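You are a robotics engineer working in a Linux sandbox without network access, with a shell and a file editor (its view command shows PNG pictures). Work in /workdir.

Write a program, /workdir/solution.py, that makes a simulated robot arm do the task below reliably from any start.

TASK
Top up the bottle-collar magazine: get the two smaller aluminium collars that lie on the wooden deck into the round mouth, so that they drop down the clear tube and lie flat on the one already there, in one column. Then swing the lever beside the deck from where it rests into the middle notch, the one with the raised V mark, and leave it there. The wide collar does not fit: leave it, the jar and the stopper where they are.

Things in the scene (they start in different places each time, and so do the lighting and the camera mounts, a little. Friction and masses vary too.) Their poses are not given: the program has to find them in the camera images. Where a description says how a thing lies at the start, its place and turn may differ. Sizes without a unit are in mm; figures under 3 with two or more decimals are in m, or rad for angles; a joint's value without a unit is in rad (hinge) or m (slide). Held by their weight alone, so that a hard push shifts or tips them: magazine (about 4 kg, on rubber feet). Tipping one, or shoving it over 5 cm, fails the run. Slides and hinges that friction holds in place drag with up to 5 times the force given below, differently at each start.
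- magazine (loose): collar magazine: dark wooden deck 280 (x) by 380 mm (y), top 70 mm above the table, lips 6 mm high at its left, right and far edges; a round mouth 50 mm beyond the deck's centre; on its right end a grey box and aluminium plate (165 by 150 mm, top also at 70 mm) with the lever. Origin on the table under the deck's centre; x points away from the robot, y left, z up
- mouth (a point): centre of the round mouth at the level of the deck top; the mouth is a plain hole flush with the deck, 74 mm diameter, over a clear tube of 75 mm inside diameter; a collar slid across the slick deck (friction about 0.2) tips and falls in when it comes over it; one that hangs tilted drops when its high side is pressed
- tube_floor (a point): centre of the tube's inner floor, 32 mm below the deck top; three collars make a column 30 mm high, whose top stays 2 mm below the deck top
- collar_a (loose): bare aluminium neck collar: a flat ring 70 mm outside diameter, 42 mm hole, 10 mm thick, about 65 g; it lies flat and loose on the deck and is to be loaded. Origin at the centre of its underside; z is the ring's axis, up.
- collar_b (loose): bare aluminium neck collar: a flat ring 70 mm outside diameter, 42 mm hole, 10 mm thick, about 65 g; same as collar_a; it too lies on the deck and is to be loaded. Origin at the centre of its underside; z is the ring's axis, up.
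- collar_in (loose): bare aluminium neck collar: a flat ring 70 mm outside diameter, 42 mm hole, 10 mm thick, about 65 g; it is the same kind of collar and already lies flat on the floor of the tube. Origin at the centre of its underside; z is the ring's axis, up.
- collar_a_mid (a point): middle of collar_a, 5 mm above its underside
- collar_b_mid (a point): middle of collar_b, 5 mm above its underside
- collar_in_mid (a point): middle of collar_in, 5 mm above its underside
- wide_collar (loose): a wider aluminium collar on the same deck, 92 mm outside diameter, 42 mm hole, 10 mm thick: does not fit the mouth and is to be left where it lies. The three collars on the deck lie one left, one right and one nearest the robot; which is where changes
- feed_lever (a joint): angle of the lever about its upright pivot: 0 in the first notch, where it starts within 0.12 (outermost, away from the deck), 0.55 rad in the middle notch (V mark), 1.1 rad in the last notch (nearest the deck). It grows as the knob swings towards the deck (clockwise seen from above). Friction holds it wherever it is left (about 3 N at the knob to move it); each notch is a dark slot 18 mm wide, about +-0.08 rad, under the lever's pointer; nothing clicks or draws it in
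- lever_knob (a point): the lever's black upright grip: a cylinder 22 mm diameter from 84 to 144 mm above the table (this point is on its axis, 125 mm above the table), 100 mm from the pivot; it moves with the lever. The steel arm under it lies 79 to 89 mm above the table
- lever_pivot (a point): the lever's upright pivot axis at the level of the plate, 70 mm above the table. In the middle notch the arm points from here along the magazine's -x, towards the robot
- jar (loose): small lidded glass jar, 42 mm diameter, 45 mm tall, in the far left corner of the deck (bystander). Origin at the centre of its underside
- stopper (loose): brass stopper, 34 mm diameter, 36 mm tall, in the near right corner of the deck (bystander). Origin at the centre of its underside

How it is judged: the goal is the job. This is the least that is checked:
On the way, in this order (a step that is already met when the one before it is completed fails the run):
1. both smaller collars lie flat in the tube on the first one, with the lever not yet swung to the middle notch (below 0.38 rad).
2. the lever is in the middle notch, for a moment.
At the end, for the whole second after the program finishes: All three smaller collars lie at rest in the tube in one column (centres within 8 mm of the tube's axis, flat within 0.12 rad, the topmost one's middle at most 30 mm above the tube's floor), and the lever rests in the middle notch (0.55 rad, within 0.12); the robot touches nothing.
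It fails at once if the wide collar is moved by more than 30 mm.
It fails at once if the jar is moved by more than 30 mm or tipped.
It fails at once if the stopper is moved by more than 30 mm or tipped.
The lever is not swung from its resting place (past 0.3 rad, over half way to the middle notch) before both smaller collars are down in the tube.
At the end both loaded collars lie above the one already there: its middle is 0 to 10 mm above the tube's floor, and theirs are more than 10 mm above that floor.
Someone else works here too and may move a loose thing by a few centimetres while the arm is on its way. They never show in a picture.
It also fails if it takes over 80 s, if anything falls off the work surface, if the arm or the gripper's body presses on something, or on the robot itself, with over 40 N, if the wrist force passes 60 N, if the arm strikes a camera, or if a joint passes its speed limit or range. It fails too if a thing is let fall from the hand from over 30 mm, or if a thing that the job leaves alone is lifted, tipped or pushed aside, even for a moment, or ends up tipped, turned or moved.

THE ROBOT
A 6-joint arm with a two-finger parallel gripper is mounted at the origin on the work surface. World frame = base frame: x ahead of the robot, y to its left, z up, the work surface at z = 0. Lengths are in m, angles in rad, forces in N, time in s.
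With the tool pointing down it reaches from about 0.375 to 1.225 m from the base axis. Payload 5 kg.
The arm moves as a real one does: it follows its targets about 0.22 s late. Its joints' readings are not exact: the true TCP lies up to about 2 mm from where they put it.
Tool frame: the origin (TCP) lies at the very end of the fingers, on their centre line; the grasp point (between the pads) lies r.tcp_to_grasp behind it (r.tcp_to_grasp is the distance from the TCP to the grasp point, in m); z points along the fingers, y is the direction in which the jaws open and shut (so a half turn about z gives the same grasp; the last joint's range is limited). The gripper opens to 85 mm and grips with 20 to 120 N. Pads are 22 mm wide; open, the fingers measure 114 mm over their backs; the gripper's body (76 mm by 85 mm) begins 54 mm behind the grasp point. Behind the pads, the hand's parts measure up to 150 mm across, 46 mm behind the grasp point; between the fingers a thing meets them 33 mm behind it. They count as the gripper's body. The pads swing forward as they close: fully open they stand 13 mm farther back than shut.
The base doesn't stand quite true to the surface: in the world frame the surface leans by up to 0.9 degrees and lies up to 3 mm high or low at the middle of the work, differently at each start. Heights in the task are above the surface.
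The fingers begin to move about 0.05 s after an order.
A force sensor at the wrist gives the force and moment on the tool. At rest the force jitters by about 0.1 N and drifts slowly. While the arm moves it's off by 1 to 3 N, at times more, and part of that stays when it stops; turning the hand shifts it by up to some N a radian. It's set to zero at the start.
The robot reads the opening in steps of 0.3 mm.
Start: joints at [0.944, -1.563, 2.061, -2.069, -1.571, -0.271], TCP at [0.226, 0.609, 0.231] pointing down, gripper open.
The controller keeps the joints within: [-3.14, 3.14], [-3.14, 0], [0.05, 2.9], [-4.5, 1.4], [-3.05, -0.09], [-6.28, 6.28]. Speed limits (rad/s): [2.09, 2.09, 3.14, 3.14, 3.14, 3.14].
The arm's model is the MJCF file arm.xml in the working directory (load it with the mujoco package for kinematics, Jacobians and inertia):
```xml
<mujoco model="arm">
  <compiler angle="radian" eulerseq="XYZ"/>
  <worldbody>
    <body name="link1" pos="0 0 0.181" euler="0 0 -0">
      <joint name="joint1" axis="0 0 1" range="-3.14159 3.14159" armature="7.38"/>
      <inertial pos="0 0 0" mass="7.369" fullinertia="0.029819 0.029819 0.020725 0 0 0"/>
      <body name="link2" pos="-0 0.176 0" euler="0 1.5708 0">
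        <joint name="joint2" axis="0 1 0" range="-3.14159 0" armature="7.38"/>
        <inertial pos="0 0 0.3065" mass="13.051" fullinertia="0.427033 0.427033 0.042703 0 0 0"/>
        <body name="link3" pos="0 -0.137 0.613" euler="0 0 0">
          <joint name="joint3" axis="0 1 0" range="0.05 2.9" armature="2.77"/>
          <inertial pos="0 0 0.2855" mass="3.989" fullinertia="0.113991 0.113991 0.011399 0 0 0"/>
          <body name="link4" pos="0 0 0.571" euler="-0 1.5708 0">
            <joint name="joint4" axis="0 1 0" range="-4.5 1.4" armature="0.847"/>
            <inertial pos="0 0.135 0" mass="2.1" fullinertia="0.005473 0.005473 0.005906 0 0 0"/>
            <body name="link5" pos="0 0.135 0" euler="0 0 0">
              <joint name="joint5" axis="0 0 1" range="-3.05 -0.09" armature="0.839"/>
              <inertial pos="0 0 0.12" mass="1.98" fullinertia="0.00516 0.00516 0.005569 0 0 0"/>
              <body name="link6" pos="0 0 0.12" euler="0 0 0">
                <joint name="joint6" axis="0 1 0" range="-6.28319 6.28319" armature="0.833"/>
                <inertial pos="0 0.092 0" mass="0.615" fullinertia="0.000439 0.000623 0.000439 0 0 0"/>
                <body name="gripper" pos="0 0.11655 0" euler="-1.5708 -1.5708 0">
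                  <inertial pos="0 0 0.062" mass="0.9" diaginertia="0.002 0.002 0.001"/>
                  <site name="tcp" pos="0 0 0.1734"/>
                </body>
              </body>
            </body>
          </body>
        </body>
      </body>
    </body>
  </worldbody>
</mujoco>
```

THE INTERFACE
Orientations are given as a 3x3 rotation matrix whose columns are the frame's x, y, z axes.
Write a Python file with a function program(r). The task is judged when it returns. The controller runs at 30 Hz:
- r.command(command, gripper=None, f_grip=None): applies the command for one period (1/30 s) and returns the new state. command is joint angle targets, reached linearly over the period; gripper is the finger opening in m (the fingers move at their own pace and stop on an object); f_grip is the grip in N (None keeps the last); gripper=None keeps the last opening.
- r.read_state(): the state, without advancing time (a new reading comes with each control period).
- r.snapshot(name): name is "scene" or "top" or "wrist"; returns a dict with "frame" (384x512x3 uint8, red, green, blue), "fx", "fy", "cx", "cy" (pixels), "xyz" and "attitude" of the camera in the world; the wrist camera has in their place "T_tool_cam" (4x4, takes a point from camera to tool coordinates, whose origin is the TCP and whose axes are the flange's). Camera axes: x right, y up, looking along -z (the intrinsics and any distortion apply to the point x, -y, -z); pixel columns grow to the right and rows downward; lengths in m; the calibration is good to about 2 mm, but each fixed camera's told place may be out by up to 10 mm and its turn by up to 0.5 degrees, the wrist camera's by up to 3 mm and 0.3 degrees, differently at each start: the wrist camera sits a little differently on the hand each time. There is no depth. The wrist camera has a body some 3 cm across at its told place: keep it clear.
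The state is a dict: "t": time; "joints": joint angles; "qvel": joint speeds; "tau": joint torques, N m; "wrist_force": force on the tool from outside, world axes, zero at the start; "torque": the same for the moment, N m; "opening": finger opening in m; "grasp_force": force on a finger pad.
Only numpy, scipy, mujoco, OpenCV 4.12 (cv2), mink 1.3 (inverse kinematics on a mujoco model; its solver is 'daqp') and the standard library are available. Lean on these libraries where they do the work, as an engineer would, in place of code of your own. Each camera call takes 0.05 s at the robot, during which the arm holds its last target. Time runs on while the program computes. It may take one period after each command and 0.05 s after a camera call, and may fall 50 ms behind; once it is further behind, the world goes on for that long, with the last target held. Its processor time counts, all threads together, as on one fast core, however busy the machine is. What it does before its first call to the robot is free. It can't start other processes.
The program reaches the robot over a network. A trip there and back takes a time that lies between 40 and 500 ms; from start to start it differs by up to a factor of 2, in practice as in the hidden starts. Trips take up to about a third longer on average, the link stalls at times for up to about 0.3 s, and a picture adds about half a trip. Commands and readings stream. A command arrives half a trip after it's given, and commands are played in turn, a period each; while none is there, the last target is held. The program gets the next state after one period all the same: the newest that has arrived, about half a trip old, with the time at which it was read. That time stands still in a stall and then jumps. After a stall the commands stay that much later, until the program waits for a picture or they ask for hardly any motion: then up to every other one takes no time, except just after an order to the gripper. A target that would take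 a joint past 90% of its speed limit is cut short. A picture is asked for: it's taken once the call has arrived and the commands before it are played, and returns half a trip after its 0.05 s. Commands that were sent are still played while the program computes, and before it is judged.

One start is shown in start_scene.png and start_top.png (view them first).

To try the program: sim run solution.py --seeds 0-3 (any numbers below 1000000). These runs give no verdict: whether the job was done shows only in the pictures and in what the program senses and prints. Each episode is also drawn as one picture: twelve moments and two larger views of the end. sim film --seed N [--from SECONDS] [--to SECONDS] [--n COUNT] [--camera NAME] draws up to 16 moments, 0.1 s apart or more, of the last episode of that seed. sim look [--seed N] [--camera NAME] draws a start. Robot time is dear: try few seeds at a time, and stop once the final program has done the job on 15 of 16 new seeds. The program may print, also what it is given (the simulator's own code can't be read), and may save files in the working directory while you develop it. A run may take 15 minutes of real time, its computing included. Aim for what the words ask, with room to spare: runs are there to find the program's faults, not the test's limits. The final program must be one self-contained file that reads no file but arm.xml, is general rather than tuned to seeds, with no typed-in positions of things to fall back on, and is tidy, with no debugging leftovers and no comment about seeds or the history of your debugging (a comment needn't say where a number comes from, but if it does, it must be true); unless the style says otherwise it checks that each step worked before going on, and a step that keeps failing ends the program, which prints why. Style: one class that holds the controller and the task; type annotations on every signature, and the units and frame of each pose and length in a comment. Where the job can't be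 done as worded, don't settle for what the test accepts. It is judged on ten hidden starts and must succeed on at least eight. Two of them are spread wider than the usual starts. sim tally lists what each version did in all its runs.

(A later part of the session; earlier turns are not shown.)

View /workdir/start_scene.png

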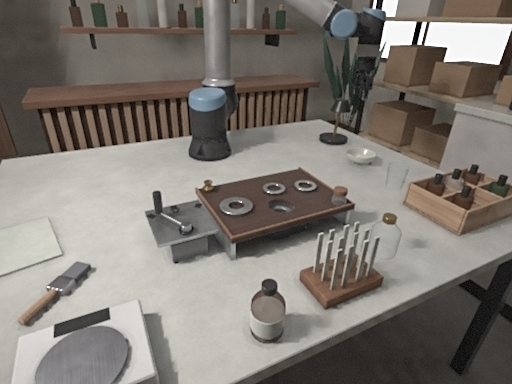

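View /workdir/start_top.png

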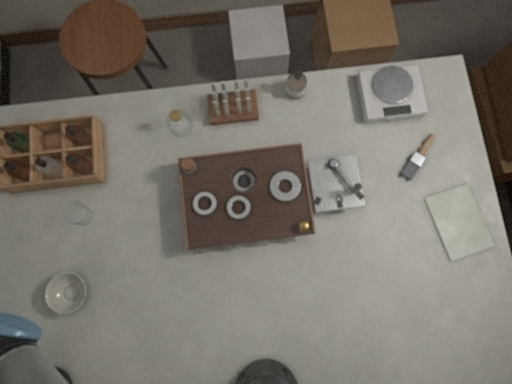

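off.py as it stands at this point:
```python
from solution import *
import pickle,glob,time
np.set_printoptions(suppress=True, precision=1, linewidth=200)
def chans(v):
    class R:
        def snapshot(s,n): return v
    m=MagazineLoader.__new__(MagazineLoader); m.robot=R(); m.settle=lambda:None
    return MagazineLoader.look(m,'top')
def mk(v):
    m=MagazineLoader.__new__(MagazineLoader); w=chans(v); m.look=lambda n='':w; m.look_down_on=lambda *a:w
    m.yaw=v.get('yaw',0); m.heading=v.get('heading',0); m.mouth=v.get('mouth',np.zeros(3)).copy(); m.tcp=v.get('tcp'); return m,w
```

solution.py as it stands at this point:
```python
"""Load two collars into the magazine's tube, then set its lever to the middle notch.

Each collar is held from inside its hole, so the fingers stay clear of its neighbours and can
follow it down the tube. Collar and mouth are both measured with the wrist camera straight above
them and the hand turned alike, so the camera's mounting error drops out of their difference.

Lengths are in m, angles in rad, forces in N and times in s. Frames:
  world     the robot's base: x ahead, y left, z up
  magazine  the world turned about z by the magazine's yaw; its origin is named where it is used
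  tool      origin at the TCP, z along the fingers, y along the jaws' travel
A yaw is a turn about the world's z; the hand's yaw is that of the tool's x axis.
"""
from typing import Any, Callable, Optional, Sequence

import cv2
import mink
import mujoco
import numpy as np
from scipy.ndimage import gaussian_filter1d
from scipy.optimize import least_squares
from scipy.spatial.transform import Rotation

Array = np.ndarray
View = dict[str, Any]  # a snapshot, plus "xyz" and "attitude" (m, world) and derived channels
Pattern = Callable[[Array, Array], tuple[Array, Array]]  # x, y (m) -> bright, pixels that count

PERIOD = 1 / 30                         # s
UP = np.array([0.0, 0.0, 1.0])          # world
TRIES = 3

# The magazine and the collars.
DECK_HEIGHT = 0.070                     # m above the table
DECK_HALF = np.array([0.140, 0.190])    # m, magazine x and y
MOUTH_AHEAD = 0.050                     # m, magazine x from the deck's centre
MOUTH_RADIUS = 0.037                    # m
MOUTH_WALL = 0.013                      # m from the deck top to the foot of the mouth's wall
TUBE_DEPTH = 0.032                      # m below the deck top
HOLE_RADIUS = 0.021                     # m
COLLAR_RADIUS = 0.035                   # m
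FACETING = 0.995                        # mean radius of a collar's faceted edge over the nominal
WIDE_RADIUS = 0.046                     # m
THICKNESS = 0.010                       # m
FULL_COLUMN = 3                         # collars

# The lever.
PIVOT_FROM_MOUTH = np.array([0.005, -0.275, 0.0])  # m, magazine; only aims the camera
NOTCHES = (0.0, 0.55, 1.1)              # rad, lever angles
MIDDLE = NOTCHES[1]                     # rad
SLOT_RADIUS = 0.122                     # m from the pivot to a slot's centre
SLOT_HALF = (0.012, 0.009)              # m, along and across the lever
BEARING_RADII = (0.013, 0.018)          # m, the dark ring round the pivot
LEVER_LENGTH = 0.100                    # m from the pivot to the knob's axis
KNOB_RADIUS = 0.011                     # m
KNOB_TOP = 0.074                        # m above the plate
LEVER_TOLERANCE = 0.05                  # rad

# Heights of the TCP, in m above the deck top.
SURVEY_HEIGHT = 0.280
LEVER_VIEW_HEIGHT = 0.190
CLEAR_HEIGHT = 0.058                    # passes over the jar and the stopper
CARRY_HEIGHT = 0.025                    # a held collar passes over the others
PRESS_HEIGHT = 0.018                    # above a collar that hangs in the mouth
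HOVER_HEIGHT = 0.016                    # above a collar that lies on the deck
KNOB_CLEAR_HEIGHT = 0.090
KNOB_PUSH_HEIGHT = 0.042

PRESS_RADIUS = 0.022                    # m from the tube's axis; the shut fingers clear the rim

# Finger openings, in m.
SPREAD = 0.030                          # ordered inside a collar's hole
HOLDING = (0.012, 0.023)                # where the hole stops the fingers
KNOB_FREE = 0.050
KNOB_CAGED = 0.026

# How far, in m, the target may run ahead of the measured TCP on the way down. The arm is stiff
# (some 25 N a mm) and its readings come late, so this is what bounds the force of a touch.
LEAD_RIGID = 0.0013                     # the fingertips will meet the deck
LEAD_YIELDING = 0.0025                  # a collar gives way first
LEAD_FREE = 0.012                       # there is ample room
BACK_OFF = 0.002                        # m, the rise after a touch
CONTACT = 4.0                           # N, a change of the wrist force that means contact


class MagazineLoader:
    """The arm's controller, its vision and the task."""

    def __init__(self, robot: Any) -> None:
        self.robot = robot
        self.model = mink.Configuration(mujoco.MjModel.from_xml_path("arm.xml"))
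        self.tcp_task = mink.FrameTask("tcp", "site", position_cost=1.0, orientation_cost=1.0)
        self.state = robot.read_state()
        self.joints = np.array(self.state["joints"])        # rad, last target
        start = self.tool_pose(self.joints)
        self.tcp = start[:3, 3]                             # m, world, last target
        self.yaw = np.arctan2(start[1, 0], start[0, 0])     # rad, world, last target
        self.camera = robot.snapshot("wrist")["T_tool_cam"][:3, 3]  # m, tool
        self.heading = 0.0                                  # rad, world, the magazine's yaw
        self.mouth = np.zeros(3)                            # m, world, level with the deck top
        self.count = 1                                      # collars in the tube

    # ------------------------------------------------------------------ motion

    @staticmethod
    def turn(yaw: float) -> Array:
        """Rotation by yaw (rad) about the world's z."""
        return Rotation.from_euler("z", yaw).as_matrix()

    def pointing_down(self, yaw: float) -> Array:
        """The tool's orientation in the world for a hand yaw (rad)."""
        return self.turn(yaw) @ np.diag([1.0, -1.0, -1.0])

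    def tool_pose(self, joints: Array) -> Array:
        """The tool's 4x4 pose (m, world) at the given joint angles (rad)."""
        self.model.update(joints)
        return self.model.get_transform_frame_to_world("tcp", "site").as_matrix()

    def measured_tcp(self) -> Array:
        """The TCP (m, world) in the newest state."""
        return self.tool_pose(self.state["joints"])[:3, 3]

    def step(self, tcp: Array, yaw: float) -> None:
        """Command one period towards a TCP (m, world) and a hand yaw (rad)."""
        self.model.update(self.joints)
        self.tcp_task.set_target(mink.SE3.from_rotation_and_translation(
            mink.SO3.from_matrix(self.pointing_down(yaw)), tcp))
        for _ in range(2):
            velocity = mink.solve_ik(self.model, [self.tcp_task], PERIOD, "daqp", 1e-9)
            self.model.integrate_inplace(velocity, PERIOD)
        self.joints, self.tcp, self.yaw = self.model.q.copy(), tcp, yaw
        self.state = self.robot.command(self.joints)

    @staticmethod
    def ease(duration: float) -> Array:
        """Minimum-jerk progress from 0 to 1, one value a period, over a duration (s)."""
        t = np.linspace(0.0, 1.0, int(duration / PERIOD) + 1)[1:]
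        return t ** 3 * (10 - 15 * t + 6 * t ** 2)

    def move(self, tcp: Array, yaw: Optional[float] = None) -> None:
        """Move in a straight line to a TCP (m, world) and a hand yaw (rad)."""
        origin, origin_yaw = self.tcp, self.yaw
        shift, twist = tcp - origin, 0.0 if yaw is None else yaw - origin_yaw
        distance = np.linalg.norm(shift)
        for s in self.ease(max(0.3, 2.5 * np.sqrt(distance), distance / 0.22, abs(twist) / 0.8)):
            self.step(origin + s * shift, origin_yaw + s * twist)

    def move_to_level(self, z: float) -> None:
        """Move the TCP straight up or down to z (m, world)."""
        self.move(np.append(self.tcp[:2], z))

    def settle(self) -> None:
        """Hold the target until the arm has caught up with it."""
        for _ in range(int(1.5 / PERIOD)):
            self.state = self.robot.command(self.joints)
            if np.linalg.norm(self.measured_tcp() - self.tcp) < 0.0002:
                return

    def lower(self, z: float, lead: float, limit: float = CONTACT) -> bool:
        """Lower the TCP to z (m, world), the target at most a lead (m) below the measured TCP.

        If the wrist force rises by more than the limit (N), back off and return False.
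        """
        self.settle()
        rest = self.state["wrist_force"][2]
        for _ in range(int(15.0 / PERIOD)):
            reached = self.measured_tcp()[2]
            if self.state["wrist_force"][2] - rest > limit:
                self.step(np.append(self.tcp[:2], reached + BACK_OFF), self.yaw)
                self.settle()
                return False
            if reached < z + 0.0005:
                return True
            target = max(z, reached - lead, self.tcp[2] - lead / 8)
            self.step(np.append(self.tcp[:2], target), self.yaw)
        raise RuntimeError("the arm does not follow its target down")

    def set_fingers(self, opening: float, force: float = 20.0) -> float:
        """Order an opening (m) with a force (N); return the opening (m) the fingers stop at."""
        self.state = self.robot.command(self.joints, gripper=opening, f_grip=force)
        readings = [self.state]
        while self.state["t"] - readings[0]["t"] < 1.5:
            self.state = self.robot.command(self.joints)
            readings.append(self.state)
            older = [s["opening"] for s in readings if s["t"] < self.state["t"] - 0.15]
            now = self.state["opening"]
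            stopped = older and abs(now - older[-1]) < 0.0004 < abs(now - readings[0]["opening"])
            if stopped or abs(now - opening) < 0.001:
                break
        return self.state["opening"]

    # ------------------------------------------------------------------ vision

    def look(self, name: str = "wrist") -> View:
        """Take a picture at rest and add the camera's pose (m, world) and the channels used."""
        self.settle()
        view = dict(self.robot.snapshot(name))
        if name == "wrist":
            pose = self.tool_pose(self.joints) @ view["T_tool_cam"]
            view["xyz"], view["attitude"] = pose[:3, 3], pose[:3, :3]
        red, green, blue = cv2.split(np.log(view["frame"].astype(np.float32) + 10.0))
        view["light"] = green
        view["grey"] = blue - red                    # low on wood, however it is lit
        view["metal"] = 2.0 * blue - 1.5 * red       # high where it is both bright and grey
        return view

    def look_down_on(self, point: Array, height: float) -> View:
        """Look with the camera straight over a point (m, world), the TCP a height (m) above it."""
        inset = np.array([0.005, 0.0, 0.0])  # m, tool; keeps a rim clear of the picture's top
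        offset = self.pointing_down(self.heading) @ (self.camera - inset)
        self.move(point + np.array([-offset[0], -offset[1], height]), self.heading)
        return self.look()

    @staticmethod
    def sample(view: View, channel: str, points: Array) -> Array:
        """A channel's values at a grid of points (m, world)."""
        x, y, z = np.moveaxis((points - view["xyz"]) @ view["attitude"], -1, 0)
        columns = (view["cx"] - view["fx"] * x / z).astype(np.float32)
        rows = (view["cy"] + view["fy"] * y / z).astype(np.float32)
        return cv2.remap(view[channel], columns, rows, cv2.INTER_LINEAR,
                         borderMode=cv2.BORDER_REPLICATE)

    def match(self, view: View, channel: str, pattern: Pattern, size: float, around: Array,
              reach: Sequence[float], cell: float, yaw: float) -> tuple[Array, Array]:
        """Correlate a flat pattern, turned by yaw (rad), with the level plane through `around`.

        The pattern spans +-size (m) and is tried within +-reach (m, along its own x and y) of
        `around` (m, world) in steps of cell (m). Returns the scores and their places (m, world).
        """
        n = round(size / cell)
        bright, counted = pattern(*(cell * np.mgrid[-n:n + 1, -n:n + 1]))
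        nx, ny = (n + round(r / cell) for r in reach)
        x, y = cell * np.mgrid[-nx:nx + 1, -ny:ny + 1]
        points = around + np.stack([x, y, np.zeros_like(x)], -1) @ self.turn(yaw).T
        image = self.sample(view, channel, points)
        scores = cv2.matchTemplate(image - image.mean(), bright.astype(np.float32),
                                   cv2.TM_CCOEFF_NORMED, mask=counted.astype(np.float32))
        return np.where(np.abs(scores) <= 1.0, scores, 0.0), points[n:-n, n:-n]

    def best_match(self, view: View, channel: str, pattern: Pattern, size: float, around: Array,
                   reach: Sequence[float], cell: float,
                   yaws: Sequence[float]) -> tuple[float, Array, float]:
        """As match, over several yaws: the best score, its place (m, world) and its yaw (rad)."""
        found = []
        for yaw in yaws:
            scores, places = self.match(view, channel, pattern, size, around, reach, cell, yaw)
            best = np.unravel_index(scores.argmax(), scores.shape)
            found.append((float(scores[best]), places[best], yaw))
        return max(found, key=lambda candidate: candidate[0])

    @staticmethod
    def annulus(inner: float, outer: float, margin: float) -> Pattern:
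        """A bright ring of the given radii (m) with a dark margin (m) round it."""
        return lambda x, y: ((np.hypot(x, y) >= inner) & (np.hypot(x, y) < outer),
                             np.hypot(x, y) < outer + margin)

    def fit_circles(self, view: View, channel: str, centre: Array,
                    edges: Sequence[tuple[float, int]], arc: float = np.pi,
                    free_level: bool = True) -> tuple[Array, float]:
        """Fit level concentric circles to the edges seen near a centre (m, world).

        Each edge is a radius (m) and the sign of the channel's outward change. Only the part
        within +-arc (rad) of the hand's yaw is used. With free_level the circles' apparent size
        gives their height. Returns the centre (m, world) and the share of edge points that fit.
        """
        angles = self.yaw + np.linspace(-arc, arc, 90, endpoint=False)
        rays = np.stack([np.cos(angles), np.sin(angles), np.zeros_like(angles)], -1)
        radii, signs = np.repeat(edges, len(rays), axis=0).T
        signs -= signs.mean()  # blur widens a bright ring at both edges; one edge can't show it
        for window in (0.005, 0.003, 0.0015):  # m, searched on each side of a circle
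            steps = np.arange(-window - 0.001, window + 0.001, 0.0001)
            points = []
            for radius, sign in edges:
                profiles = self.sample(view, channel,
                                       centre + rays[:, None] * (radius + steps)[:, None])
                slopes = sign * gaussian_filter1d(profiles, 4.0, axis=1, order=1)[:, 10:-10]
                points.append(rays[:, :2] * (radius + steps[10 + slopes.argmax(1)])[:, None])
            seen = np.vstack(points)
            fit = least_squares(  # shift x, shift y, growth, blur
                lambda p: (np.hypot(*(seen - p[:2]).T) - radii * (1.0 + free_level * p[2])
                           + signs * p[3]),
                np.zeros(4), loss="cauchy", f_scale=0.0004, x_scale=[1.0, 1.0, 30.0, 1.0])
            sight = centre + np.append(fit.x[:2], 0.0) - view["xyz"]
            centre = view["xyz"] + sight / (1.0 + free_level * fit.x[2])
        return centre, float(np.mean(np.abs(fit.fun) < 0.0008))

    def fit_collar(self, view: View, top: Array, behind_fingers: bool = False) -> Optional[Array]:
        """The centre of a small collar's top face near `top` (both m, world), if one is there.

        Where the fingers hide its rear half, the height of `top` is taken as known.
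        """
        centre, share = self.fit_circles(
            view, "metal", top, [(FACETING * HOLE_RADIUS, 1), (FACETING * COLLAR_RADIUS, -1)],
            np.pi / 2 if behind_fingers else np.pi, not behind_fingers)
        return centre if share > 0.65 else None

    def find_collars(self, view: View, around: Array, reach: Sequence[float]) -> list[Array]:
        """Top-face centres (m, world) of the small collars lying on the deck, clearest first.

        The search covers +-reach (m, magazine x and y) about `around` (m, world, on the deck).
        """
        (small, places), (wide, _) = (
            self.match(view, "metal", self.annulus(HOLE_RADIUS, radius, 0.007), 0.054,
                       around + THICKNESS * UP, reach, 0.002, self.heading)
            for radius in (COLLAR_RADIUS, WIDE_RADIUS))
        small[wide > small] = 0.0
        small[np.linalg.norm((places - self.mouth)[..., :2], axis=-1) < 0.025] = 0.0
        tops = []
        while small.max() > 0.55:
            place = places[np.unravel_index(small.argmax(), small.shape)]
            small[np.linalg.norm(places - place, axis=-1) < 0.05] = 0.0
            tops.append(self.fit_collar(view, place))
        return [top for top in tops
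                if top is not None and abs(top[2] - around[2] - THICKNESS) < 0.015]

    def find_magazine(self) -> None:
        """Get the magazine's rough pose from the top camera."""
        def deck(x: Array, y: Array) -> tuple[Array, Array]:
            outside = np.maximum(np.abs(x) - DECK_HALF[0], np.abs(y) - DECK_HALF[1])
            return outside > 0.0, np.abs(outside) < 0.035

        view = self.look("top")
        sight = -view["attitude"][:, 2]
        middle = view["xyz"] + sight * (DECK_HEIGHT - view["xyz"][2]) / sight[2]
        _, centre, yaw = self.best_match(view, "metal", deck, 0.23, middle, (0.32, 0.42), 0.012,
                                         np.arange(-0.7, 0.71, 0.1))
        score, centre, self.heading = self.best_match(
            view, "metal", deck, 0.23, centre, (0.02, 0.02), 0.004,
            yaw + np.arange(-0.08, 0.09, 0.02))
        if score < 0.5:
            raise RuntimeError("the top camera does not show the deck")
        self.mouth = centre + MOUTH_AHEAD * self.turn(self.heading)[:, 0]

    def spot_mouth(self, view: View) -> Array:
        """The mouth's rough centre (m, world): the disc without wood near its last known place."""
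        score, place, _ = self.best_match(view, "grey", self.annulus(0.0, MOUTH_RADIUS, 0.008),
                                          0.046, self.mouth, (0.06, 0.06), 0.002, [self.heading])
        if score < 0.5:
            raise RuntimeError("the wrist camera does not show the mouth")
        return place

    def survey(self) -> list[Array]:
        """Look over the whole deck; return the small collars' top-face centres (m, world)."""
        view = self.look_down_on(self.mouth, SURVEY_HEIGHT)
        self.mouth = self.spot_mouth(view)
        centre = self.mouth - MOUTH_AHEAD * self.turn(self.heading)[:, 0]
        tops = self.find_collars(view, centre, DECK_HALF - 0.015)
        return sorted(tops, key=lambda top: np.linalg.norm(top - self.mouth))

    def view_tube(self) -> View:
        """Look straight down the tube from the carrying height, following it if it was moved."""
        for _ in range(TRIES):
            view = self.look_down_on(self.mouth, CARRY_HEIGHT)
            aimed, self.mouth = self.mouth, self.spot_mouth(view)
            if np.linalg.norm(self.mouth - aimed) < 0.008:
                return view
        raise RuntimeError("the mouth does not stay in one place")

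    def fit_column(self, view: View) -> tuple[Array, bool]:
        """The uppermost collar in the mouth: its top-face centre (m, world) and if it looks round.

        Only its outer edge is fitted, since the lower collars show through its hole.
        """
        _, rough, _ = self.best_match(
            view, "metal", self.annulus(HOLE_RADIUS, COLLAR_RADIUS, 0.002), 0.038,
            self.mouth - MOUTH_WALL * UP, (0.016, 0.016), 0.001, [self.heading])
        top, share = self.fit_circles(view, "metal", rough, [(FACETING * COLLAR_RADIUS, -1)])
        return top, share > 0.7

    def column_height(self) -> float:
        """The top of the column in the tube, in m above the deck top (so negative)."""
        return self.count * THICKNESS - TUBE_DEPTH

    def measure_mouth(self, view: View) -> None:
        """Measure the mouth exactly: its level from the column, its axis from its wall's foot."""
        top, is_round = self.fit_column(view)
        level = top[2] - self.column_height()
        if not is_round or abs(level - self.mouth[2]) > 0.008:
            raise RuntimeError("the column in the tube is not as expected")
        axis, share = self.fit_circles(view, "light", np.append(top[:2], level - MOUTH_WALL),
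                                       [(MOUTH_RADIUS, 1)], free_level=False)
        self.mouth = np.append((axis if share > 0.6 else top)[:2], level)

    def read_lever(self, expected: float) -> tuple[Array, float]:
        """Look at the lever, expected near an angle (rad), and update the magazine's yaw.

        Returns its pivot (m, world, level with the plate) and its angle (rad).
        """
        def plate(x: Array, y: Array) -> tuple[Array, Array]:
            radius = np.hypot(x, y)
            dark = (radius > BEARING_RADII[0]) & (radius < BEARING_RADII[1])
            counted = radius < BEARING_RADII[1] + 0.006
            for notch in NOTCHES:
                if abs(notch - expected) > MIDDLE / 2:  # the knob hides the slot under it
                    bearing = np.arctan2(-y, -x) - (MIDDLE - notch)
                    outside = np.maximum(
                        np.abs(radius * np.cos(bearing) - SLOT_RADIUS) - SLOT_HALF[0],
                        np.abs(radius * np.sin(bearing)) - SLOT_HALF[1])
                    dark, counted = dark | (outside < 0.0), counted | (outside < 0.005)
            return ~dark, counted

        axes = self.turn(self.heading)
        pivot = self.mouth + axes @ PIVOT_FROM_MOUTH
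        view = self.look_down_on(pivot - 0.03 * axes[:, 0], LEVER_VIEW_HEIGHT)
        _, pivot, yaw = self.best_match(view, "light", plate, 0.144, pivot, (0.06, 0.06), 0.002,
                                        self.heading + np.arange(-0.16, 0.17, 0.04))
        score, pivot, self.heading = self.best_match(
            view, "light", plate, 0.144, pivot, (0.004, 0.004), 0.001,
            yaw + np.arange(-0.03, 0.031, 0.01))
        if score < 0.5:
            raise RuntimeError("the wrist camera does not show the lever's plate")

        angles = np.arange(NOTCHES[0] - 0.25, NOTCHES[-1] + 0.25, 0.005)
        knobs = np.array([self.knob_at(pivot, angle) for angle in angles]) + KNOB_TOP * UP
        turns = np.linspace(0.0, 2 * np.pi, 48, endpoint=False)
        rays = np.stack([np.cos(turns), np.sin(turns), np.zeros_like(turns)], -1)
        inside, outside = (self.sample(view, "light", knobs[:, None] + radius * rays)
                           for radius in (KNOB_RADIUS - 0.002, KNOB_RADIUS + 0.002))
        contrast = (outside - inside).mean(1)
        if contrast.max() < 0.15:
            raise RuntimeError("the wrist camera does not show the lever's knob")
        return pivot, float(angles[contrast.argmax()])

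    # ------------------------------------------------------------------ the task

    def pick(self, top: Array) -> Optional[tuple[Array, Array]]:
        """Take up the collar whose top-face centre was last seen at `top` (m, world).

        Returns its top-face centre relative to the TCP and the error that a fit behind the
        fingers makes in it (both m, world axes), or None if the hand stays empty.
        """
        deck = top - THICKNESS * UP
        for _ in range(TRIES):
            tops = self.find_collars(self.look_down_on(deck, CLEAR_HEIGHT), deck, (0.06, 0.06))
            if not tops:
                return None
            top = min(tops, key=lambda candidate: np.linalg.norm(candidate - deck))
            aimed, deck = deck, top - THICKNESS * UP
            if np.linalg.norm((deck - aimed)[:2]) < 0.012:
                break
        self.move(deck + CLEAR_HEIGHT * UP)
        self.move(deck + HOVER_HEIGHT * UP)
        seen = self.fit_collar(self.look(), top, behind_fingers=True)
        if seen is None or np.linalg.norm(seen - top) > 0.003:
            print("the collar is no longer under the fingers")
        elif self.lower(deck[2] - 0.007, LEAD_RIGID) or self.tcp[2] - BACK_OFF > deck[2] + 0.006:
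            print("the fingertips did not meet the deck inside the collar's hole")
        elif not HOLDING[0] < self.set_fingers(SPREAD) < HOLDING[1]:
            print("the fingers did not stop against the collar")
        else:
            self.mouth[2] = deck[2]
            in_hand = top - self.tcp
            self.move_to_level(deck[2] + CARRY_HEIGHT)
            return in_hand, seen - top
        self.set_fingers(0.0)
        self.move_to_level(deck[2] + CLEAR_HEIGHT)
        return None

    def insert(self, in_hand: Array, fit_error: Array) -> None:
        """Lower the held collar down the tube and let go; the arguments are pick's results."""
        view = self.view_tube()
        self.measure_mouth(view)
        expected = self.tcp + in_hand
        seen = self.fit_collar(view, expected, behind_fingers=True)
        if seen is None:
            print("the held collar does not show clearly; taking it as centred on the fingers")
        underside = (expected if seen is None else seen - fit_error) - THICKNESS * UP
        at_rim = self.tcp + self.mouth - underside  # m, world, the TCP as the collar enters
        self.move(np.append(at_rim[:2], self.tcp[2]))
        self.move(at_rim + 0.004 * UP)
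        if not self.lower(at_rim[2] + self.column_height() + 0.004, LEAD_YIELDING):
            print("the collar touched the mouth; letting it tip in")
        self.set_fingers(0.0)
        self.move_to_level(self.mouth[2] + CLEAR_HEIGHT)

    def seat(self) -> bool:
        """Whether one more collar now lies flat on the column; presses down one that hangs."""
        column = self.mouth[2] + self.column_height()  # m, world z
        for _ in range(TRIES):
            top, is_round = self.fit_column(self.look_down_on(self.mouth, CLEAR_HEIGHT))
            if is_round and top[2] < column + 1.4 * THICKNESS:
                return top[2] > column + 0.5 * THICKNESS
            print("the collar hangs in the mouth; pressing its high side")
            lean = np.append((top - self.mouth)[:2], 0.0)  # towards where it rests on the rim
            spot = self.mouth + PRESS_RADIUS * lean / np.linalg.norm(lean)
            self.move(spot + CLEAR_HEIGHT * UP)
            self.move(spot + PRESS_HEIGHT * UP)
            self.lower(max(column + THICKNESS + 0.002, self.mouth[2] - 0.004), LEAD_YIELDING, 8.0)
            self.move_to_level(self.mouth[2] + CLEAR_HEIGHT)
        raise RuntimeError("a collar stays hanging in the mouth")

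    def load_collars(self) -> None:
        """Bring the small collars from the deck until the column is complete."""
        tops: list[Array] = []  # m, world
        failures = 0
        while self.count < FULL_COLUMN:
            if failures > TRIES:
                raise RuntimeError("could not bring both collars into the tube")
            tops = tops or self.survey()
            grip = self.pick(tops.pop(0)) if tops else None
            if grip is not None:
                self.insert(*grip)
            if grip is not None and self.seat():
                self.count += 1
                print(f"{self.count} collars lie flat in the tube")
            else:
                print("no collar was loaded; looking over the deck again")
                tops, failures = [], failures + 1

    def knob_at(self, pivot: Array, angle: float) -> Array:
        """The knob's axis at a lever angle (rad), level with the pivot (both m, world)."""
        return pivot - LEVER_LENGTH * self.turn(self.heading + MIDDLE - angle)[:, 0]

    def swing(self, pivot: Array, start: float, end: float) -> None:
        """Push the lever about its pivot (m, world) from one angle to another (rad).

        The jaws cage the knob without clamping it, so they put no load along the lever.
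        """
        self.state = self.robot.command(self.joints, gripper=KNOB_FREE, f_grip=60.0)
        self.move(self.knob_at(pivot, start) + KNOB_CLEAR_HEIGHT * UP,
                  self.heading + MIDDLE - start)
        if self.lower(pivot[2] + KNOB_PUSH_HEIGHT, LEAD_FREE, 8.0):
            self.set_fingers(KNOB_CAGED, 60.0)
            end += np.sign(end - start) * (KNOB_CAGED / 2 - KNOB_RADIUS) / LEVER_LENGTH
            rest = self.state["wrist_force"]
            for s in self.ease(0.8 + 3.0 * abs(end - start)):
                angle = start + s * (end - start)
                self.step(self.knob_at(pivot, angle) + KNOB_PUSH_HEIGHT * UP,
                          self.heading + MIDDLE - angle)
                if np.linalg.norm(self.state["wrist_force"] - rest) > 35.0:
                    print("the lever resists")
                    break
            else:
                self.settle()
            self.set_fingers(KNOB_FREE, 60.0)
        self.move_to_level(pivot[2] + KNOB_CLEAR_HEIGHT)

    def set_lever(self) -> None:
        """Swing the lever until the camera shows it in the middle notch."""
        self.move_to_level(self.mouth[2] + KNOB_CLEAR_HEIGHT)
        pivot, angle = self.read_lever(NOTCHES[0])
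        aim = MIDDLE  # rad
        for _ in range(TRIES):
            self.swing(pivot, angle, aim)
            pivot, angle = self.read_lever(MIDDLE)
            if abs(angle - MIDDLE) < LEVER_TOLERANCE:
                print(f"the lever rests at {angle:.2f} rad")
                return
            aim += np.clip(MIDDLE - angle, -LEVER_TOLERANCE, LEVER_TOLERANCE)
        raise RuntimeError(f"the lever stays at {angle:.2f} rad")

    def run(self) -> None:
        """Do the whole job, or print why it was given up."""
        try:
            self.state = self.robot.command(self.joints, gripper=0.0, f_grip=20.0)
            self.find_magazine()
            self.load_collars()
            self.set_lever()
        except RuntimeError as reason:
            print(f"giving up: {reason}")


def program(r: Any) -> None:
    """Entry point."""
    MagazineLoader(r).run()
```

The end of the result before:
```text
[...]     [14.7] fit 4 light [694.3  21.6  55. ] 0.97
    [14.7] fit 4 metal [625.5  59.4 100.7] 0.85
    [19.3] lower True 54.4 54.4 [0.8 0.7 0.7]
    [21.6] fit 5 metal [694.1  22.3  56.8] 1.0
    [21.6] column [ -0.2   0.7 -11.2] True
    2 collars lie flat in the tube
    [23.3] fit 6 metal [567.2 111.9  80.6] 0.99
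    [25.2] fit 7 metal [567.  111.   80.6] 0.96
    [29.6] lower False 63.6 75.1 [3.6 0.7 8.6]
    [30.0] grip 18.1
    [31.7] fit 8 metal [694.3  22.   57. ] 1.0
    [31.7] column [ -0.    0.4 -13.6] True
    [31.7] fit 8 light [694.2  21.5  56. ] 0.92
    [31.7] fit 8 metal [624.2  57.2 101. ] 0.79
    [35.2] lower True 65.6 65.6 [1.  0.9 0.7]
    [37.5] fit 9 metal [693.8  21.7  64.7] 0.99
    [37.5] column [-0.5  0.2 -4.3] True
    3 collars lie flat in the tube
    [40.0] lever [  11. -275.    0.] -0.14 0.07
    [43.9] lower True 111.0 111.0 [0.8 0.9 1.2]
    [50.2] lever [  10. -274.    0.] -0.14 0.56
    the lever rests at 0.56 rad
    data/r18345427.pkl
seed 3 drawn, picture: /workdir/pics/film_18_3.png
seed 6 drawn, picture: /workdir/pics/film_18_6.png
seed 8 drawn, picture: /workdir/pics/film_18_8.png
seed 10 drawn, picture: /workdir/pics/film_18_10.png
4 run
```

```bash
cd /workdir; cat > gt.py <<'E'
def program(r):
    s=Dev(r); s.state=r.command(s.joints,gripper=0.,f_grip=20.); s.find_magazine(); top=s.survey()[0]; deck=top-.01*UP
    top=s.find_collars(s.look_down_on(deck,CLEAR_HEIGHT),deck,(.03,.03))[0]; deck=top-.01*UP
    s.move(deck+CLEAR_HEIGHT*UP); s.move(deck+.016*UP); s.lower(deck[2]-.007,LEAD_RIGID); z0=s.tcp[2]-.002
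    for h,dx,dy in ((2,0,0),(2,3,0),(2,-3,3),(1,0,0),(3,0,-3),(3,3,0),(3,0,0),(4,0,0),(5,0,0),(6,0,0)):
        s.move(np.r_[deck[:2]+np.array([dx,dy])*1e-3,z0+h*1e-3]); s.settle(); o=[];f=[]
        for i in range(30): s.state=r.command(s.joints,gripper=SPREAD,f_grip=20.); o.append(s.state['opening']*1e3); f.append(s.state['grasp_force'])
        print(h,dx,dy,np.array(o[3:16]),round(o[-1],1),round(f[-1],1))
        v=s.look(); c,sh=MagazineLoader.fit_circles(s,v,'metal',top,[(.021,1),(.035,-1)],np.pi/2,False); print('    ',(c-s.tcp)*1e3,sh)
        s.set_fingers(0.)
    pickle.dump((s.views,np.array(s.log)),open('data/gt.pkl','wb'))
E
cat solution.py dev.py gt.py > x.py; sim run x.py --seeds 3; python -c "
from off import *
s,l=pickle.load(open('data/gt.pkl','rb')); ims=[x['frame'] for x in s[3:]]
for f in ('18349091','18347722'):
    s,l=pickle.load(open(f'data/r{f}.pkl','rb')); ims+=[s[8 if f[4]=='9' else 4]['frame']]
ims=[cv2.resize(i[170:330,125:305,::-1],None,fx=2.4,fy=2.4,interpolation=cv2.INTER_CUBIC) for i in ims]
cv2.imwrite('/tmp/m.png',np.vstack([np.hstack(ims[i:i+4]) for i in (0,4,8)]))"
```

View /tmp/m.png

```text
seed 3: ran (49.67 s, 0.22 s of it while the program computed)
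  peaks (forces smoothed over 0.04 s; joint_speed as a share of its limit): {'wrist_N': 28.06, 'joint_speed': 0.44}
  printed:
    [3.7] fit 1 metal [473.8 -42.6  74.2] 0.96
    [3.7] fit 1 metal [384.8 177.8  75.5] 0.94
    [5.7] fit 2 metal [473.2 -43.   77.3] 0.98
    [12.5] lower False 60.3 69.4 [ 4.1  2.2 10.1]
    2 0 0 [ 0.6  3.6  3.6 14.5 18.9 18.9 18.9 18.9 18.9 18.9 18.9 18.9 18.9] 18.9 17.4
         [-1.1  0.   7.9] 0.9111111111111111
    2 3 0 [ 0.6  4.7  9.5 14.5 18.4 21.6 22.8 23.1 23.1 23.1 23.1 23.1 23.1] 23.1 56.5
         [-4.   0.1  7.9] 0.7722222222222223
    2 -3 3 [ 0.6  4.7  9.5 13.3 19.5 20.4 20.4 20.4 20.4 20.7 20.7 20.7 20.7] 20.7 21.5
         [-4.1 -0.1  7.9] 0.8
    1 0 0 [ 0.6  4.7  9.5 13.3 19.2 20.1 20.1 20.1 20.1 20.1 20.1 20.1 20.1] 20.1 40.2
         [-4.1 -0.6  8.9] 0.7777777777777778
    3 0 -3 [ 0.6  4.7  9.5 14.5 17.2 23.1 23.1 23.1 23.1 23.1 23.1 23.1 23.1] 23.1 19.0
         [-3.1 -0.2  6.9] 0.8111111111111111
    3 3 0 [ 0.6  4.7  9.5 14.5 19.5 24.3 24.3 24.3 24.3 24.3 24.3 24.3 24.3] 24.3 19.1
         [-2.3 -0.2  6.9] 0.8333333333333334
    3 0 0 [ 0.6  4.7  9.5 14.5 19.5 24.6 25.5 25.5 25.5 25.5 25.5 25.5 25.5] 25.5 17.9
         [-1.1 -0.2  6.9] 0.8444444444444444
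    4 0 0 [ 0.6  4.7  9.5 14.5 19.5 24.6 26.  26.  26.  26.  26.  26.  26. ] 26.0 15.9
         [-0.8 -0.1  5.9] 0.8666666666666667
    5 0 0 [ 0.6  4.7  9.5 14.5 19.5 24.6 26.6 26.6 26.6 26.6 26.6 26.6 26.6] 26.6 16.6
         [-0.8 -0.   4.9] 0.8611111111111112
    6 0 0 [ 0.6  4.7  9.5 14.5 19.5 24.6 27.2 27.2 27.2 27.2 27.2 27.2 27.2] 27.2 17.3
         [-0.8 -0.1  3.9] 0.8722222222222222
seed 3 drawn, picture: /workdir/pics/film_19_3.png
1 run
```

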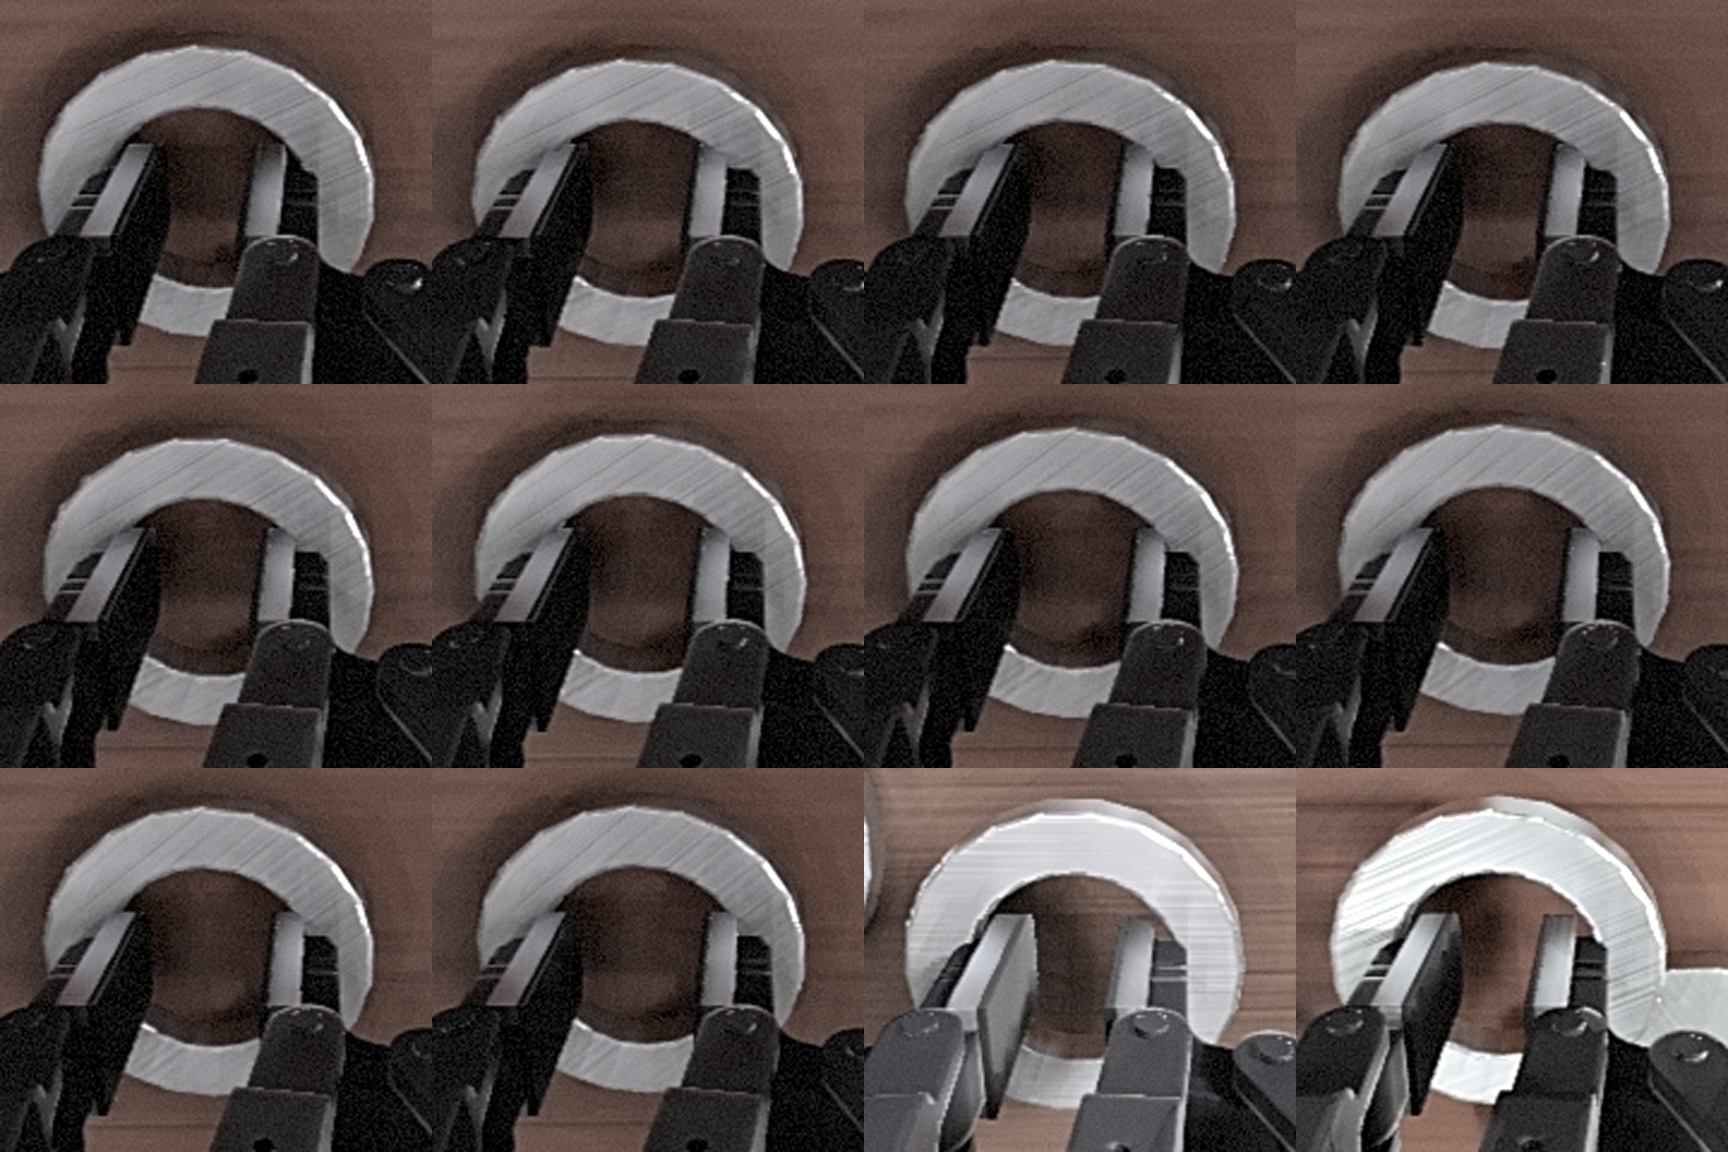

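```bash
cd /workdir; cat > gt.py <<'E'
def program(r):
    s=Dev(r); s.state=r.command(s.joints,gripper=0.,f_grip=20.); s.find_magazine(); top=s.survey()[0]; deck=top-.01*UP
    top=s.find_collars(s.look_down_on(deck,CLEAR_HEIGHT),deck,(.03,.03))[0]; deck=top-.01*UP
    s.move(deck+CLEAR_HEIGHT*UP); s.move(deck+.016*UP); s.lower(deck[2]-.007,LEAD_RIGID); z0=s.tcp[2]-.002
    def meas(rel):
        v=s.look(); c,sh=MagazineLoader.fit_circles(s,v,'metal',s.tcp+rel,[(.021,1),(.035,-1)],1.3,False); print('    ',(c-s.tcp)*1e3,round(sh,2),s.state['opening']*1e3,round(s.state['grasp_force'],1),s.state['wrist_force']); return c
    for h,dx,dy in ((5,0,0),(4,3,2),(6,-3,-3),(5,3,-3),(7,0,0)):
        s.move(np.r_[top[:2]+np.array([dx,dy])*1e-3,z0+h*1e-3]); s.settle(); rel=top-s.tcp; print(h,dx,dy,s.set_fingers(.04))
        meas(rel); p=s.tcp.copy(); s.move(p+.012*UP); s.move(p+[.01,.01,.012]); s.move(p+[-.01,-.01,.012]); s.move(p+.012*UP); meas(rel); s.move(p+.001*UP); s.settle()
        s.set_fingers(0.); top=meas(top-s.tcp)
    pickle.dump((s.views,np.array(s.log)),open('data/gt.pkl','wb'))
E
cat solution.py dev.py gt.py > x.py; sim run x.py --seeds 6
```

```text
seed 6: ran (38.78 s, 0.1 s of it while the program computed)
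  peaks (forces smoothed over 0.04 s; joint_speed as a share of its limit): {'wrist_N': 15.41, 'joint_speed': 0.36}
  printed:
    [3.8] fit 1 metal [547.9  74.4  81.9] 0.95
    [3.8] fit 1 metal [593.6 -21.7  82.6] 0.98
    [5.8] fit 2 metal [547.8  74.   84.2] 0.99
    [12.5] lower False 67.2 75.6 [4.2 0.7 8.5]
    5 0 0 0.026935999999999998
         [-0.6 -0.9  5.6] 0.86 26.935999999999996 19.0 [ 2.8 -5.  -1. ]
         [-0.6 -1.   5.6] 0.83 26.935999999999996 19.0 [ 2.9 -4.6 -0.8]
         [-0.8 -0.4  4.6] 0.96 0.0 0.0 [ 3. -5.  0.]
    4 3 2 0.024863999999999997
         [-2.8 -0.8  6.6] 0.85 24.863999999999997 13.9 [ 2.7 -4.8 -0.4]
         [-4.  -1.   6.6] 0.72 25.456 14.4 [ 2.7 -5.2 -0.5]
         [-0.6 -0.   5.6] 0.96 0.0 0.0 [ 2.5 -4.8  0.1]
    6 -3 -3 0.02516
         [ 2.  -1.3  4.6] 0.94 25.159999999999997 19.3 [ 3.  -4.9 -0.8]
         [ 2.4 -1.7  4.6] 0.93 25.159999999999997 19.4 [ 2.6 -4.9 -0.6]
         [ 0.8 -2.5  3.6] 0.95 0.0 0.0 [ 2.8 -4.7  0.5]
    5 3 -3 0.025751999999999997
         [-2.6 -0.6  5.6] 0.86 25.751999999999995 17.1 [ 2.7 -5.1 -1.1]
         [-2.9 -0.7  5.6] 0.79 25.751999999999995 17.1 [ 2.3 -4.7 -0.4]
         [-1.8  0.2  4.6] 0.96 0.0 0.0 [ 2.5 -4.8  0.4]
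    7 0 0 0.027823999999999998
         [-0.3 -0.7  3.6] 0.91 27.823999999999998 19.0 [ 2.7 -4.8  0.3]
         [-0.4 -0.9  3.6] 0.85 27.823999999999998 19.0 [ 2.7 -4.6 -0.7]
         [-0.1 -0.7  2.6] 0.97 0.0 0.0 [ 3.  -4.8 -0.2]
seed 6 drawn, picture: /workdir/pics/film_20_6.png
1 run
```

```bash
cd /workdir; python - <<'E'
s=open('solution.py').read()
def rep(a,b):
    global s
    assert a in s,a; s=s.replace(a,b,1)
def cut(a,b,new):
    global s
    i=s.index(a); j=s.index(b,i); s=s[:i]+new+s[j:]
rep("[0.005, -0.275, 0.0]","[0.010, -0.275, 0.0]")
rep("CARRY_HEIGHT = 0.025","CARRY_HEIGHT = 0.027")
rep("KNOB_CLEAR_HEIGHT =","GRIP_HEIGHT = 0.0055                    # the step on the fingers' backs stays above the collar\nKNOB_CLEAR_HEIGHT =")
rep("SPREAD = 0.030","SPREAD = 0.040")
rep("HOLDING = (0.012, 0.023)","HOLDING = (0.016, 0.033)")
rep("np.pi / 2 if behind_fingers else np.pi","1.3 if behind_fingers else np.pi")
cut("    def pick(","    def insert",'''    def grip(self, deck: Array) -> bool:
        """Feel for the deck (m, world) through the hole below the TCP, then spread the fingers."""
        touched = not self.lower(deck[2] - 0.007, LEAD_RIGID)
        surface = self.tcp[2] - BACK_OFF  # m, world z
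        if not touched or surface > deck[2] + 0.006:
            print("the fingertips did not meet the deck inside the collar's hole")
            return False
        self.move_to_level(surface + GRIP_HEIGHT)
        self.settle()
        if not HOLDING[0] < self.set_fingers(SPREAD) < HOLDING[1]:
            print("the fingers did not stop against the collar")
            return False
        return True

    def pick(self, top: Array) -> Optional[tuple[Array, Array]]:
        """Take up the collar whose top-face centre was last seen at `top` (m, world).

        Returns that centre relative to the TCP and the error that a fit behind the fingers
        makes in it (both m, world axes), or None if the hand stays empty.
        """
        deck = top - THICKNESS * UP
        for _ in range(TRIES):
            tops = self.find_collars(self.look_down_on(deck, CLEAR_HEIGHT), deck, (0.06, 0.06))
            if not tops:
                return None
            top = min(tops, key=lambda candidate: np.linalg.norm(candidate - deck))
            aimed, deck = deck, top - THICKNESS * UP
            if np.linalg.norm((deck - aimed)[:2]) < 0.012:
                break
        self.move(deck + CLEAR_HEIGHT * UP)
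        self.move(deck + HOVER_HEIGHT * UP)
        seen = self.fit_collar(self.look(), top, behind_fingers=True)
        if seen is None or np.linalg.norm(seen - top) > 0.003:
            print("the collar is no longer under the fingers")
        elif self.grip(deck):
            in_hand = top - self.tcp
            if self.count == 1:
                self.mouth[2] = deck[2]  # the best level known until the mouth is measured
            self.move_to_level(deck[2] + CARRY_HEIGHT)
            return in_hand, seen - top
        self.set_fingers(0.0)
        self.move_to_level(deck[2] + CLEAR_HEIGHT)
        return None

''')
rep("return centre if share > 0.65 else None","return centre if share > (0.55 if behind_fingers else 0.65) else None")
open('solution.py','w').write(s)
E
cat > inj.py <<'E'
_mv=MagazineLoader.move
def mv(s,p,y=None):
    import sys
    if sys._getframe(1).f_code.co_name=='insert':
        p=p+(np.array([.006,0,0]) if s.count==1 else np.array([-.003,.005,0]))
    _mv(s,p,y)
MagazineLoader.move=mv
E
cat > inj2.py <<'E'
_sv=MagazineLoader.survey
def sv(s):
    t=_sv(s); s.n=getattr(s,'n',0)+1
    return [p+d for p,d in zip(t,([-.035,.01,0],[.02,-.03,0]))] if s.n==1 else t
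MagazineLoader.survey=sv
_sw=MagazineLoader.swing
def sw(s,p,a,b):
    s.k=getattr(s,'k',0)+1; _sw(s,p,a,b+(.13 if s.k==1 else 0))
MagazineLoader.swing=sw
E
cat solution.py dev.py inj.py > x.py; sim run x.py --seeds 5,7 | grep -v ' fit '; cat solution.py dev.py inj2.py > x.py; sim run x.py --seeds 9,11 | grep -v ' fit '
```

```text
seed 5: ran (60.49 s, 0.74 s of it while the program computed)
  peaks (forces smoothed over 0.04 s; joint_speed as a share of its limit): {'wrist_N': 20.41, 'joint_speed': 0.44}
  printed:
    [11.8] lower False 62.1 73.5 [ 4.6  1.3 11.9]
    [13.0] grip 24.6
    [14.9] column [ -0.9  -1.7 -21.2] True
    [18.2] lower False 59.7 79.7 [2.1 0.4 7.3]
    the collar touched the mouth; letting it tip in
    [20.5] column [ 4.9 -0.2  5.5] False
    the collar hangs in the mouth; pressing its high side
    [27.1] lower True 65.8 65.8 [ 5.1  1.4 11.7]
    [29.1] column [  0.9  -1.4 -10.9] True
    2 collars lie flat in the tube
    [37.4] lower False 63.2 75.0 [ 4.8  0.7 10.5]
    [38.7] grip 25.8
    [40.4] column [  0.6  -3.4 -10.5] True
    [43.7] lower False 71.6 79.7 [1.5 1.2 5.8]
    the collar touched the mouth; letting it tip in
    [46.0] column [ 0.3  0.  -3.9] True
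    3 collars lie flat in the tube
    [48.6] lever [   9.5 -275.3    0. ] -0.08 0.08
    [52.2] lower True 113.3 113.3 [0.6 0.7 0.9]
    [58.6] lever [  10. -275.    0.] -0.08 0.53
    the lever rests at 0.53 rad
    data/r18704157.pkl
seed 7: ran (51.67 s, 0.81 s of it while the program computed)
  peaks (forces smoothed over 0.04 s; joint_speed as a share of its limit): {'wrist_N': 18.26, 'joint_speed': 0.34}
  printed:
    [12.3] lower False 68.8 78.7 [2.1 1.3 5.2]
    [13.6] grip 27.2
    [15.2] column [  0.4  -0.6 -23.8] True
    [18.3] lower False 62.4 82.6 [1.5 0.4 7.8]
    the collar touched the mouth; letting it tip in
    [20.5] column [ -0.5  -1.1 -10.3] True
    2 collars lie flat in the tube
    [28.8] lower False 66.9 77.0 [ 3.8  0.7 11.6]
    [30.0] grip 26.9
    [31.7] column [  1.8  -1.5 -11. ] True
    [34.8] lower False 73.7 82.7 [1.8 0.8 6.4]
    the collar touched the mouth; letting it tip in
    [37.1] column [ 0.4 -0.3 -2.9] True
    3 collars lie flat in the tube
    [39.6] lever [   8. -275.    0.] -0.1 0.1
    [43.6] lower True 117.0 117.0 [1.  0.9 0.6]
    [50.0] lever [   8. -275.    0.] -0.1 0.55
    the lever rests at 0.55 rad
    data/r18689306.pkl
seed 5 drawn, picture: /workdir/pics/film_22_5.png
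seed 7 drawn, picture: /workdir/pics/film_22_7.png
2 run
seed 9: ran (66.98 s, 1.84 s of it while the program computed)
  peaks (forces smoothed over 0.04 s; joint_speed as a share of its limit): {'wrist_N': 21.25, 'joint_speed': 0.4}
  printed:
    [13.8] lower False 63.9 72.5 [ 4.9  1.1 11.3]
    [15.0] grip 26.0
    [16.6] column [ -0.4  -0.8 -26. ] True
    [21.4] lower True 54.0 54.0 [0.5 0.5 0.6]
    [23.8] column [  0.6   0.3 -10.4] True
    2 collars lie flat in the tube
    [33.4] lower False 63.1 72.0 [ 4.3  1.1 10.3]
    [34.6] grip 26.9
    [36.6] column [  0.4   0.2 -10.6] True
    [40.1] lower True 65.8 65.8 [0.8 0.4 0.7]
    [42.4] column [ 0.5 -0.  -3. ] True
    3 collars lie flat in the tube
    [44.9] lever [   9.5 -275.3    0. ] 0.12 0.09
    [49.2] lower True 110.4 110.4 [1.1 1.2 1.2]
    [55.8] lever [   9. -275.    0.] 0.12 0.665
    [59.8] lower True 110.4 110.4 [0.8 0.8 1. ]
    [65.2] lever [  10. -275.    0.] 0.12 0.505
    the lever rests at 0.51 rad
    data/r18817252.pkl
seed 11: stopped at 60.73 s: the force at the wrist passed 60 N (60.73 s, 1.2 s of it while the program computed)
  peaks (forces smoothed over 0.04 s; joint_speed as a share of its limit): {'wrist_N': 61.71, 'joint_speed': 0.41}
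  printed:
    [15.0] lower False 59.5 70.4 [4.3 1.4 9.7]
    [16.3] grip 24.6
    [17.4] column [ -0.9   1.8 -22.5] True
    [22.5] lower True 55.4 55.4 [0.7 0.8 0.5]
    [24.9] column [ -1.3   0.4 -11.3] True
    2 collars lie flat in the tube
    [34.7] lower False 58.5 69.9 [3.8 0.6 9. ]
    [35.9] grip 24.3
    [37.7] column [ -1.3   0.2 -12. ] True
    [41.5] lower True 66.0 66.0 [2.3 1.2 3.1]
    [43.9] column [-1.1  0.5 -3. ] True
    3 collars lie flat in the tube
    [46.7] lever [  10.7 -275.9    0. ] -0.19 0.005
    [50.9] lower True 108.1 108.1 [0.8 0.9 0.6]
    [57.9] lever [   8.2 -275.1    0. ] -0.18 1.045
    data/r18798428.pkl
seed 9 drawn, picture: /workdir/pics/film_24_9.png
seed 11 drawn, picture: /workdir/pics/film_24_11.png
2 run
```

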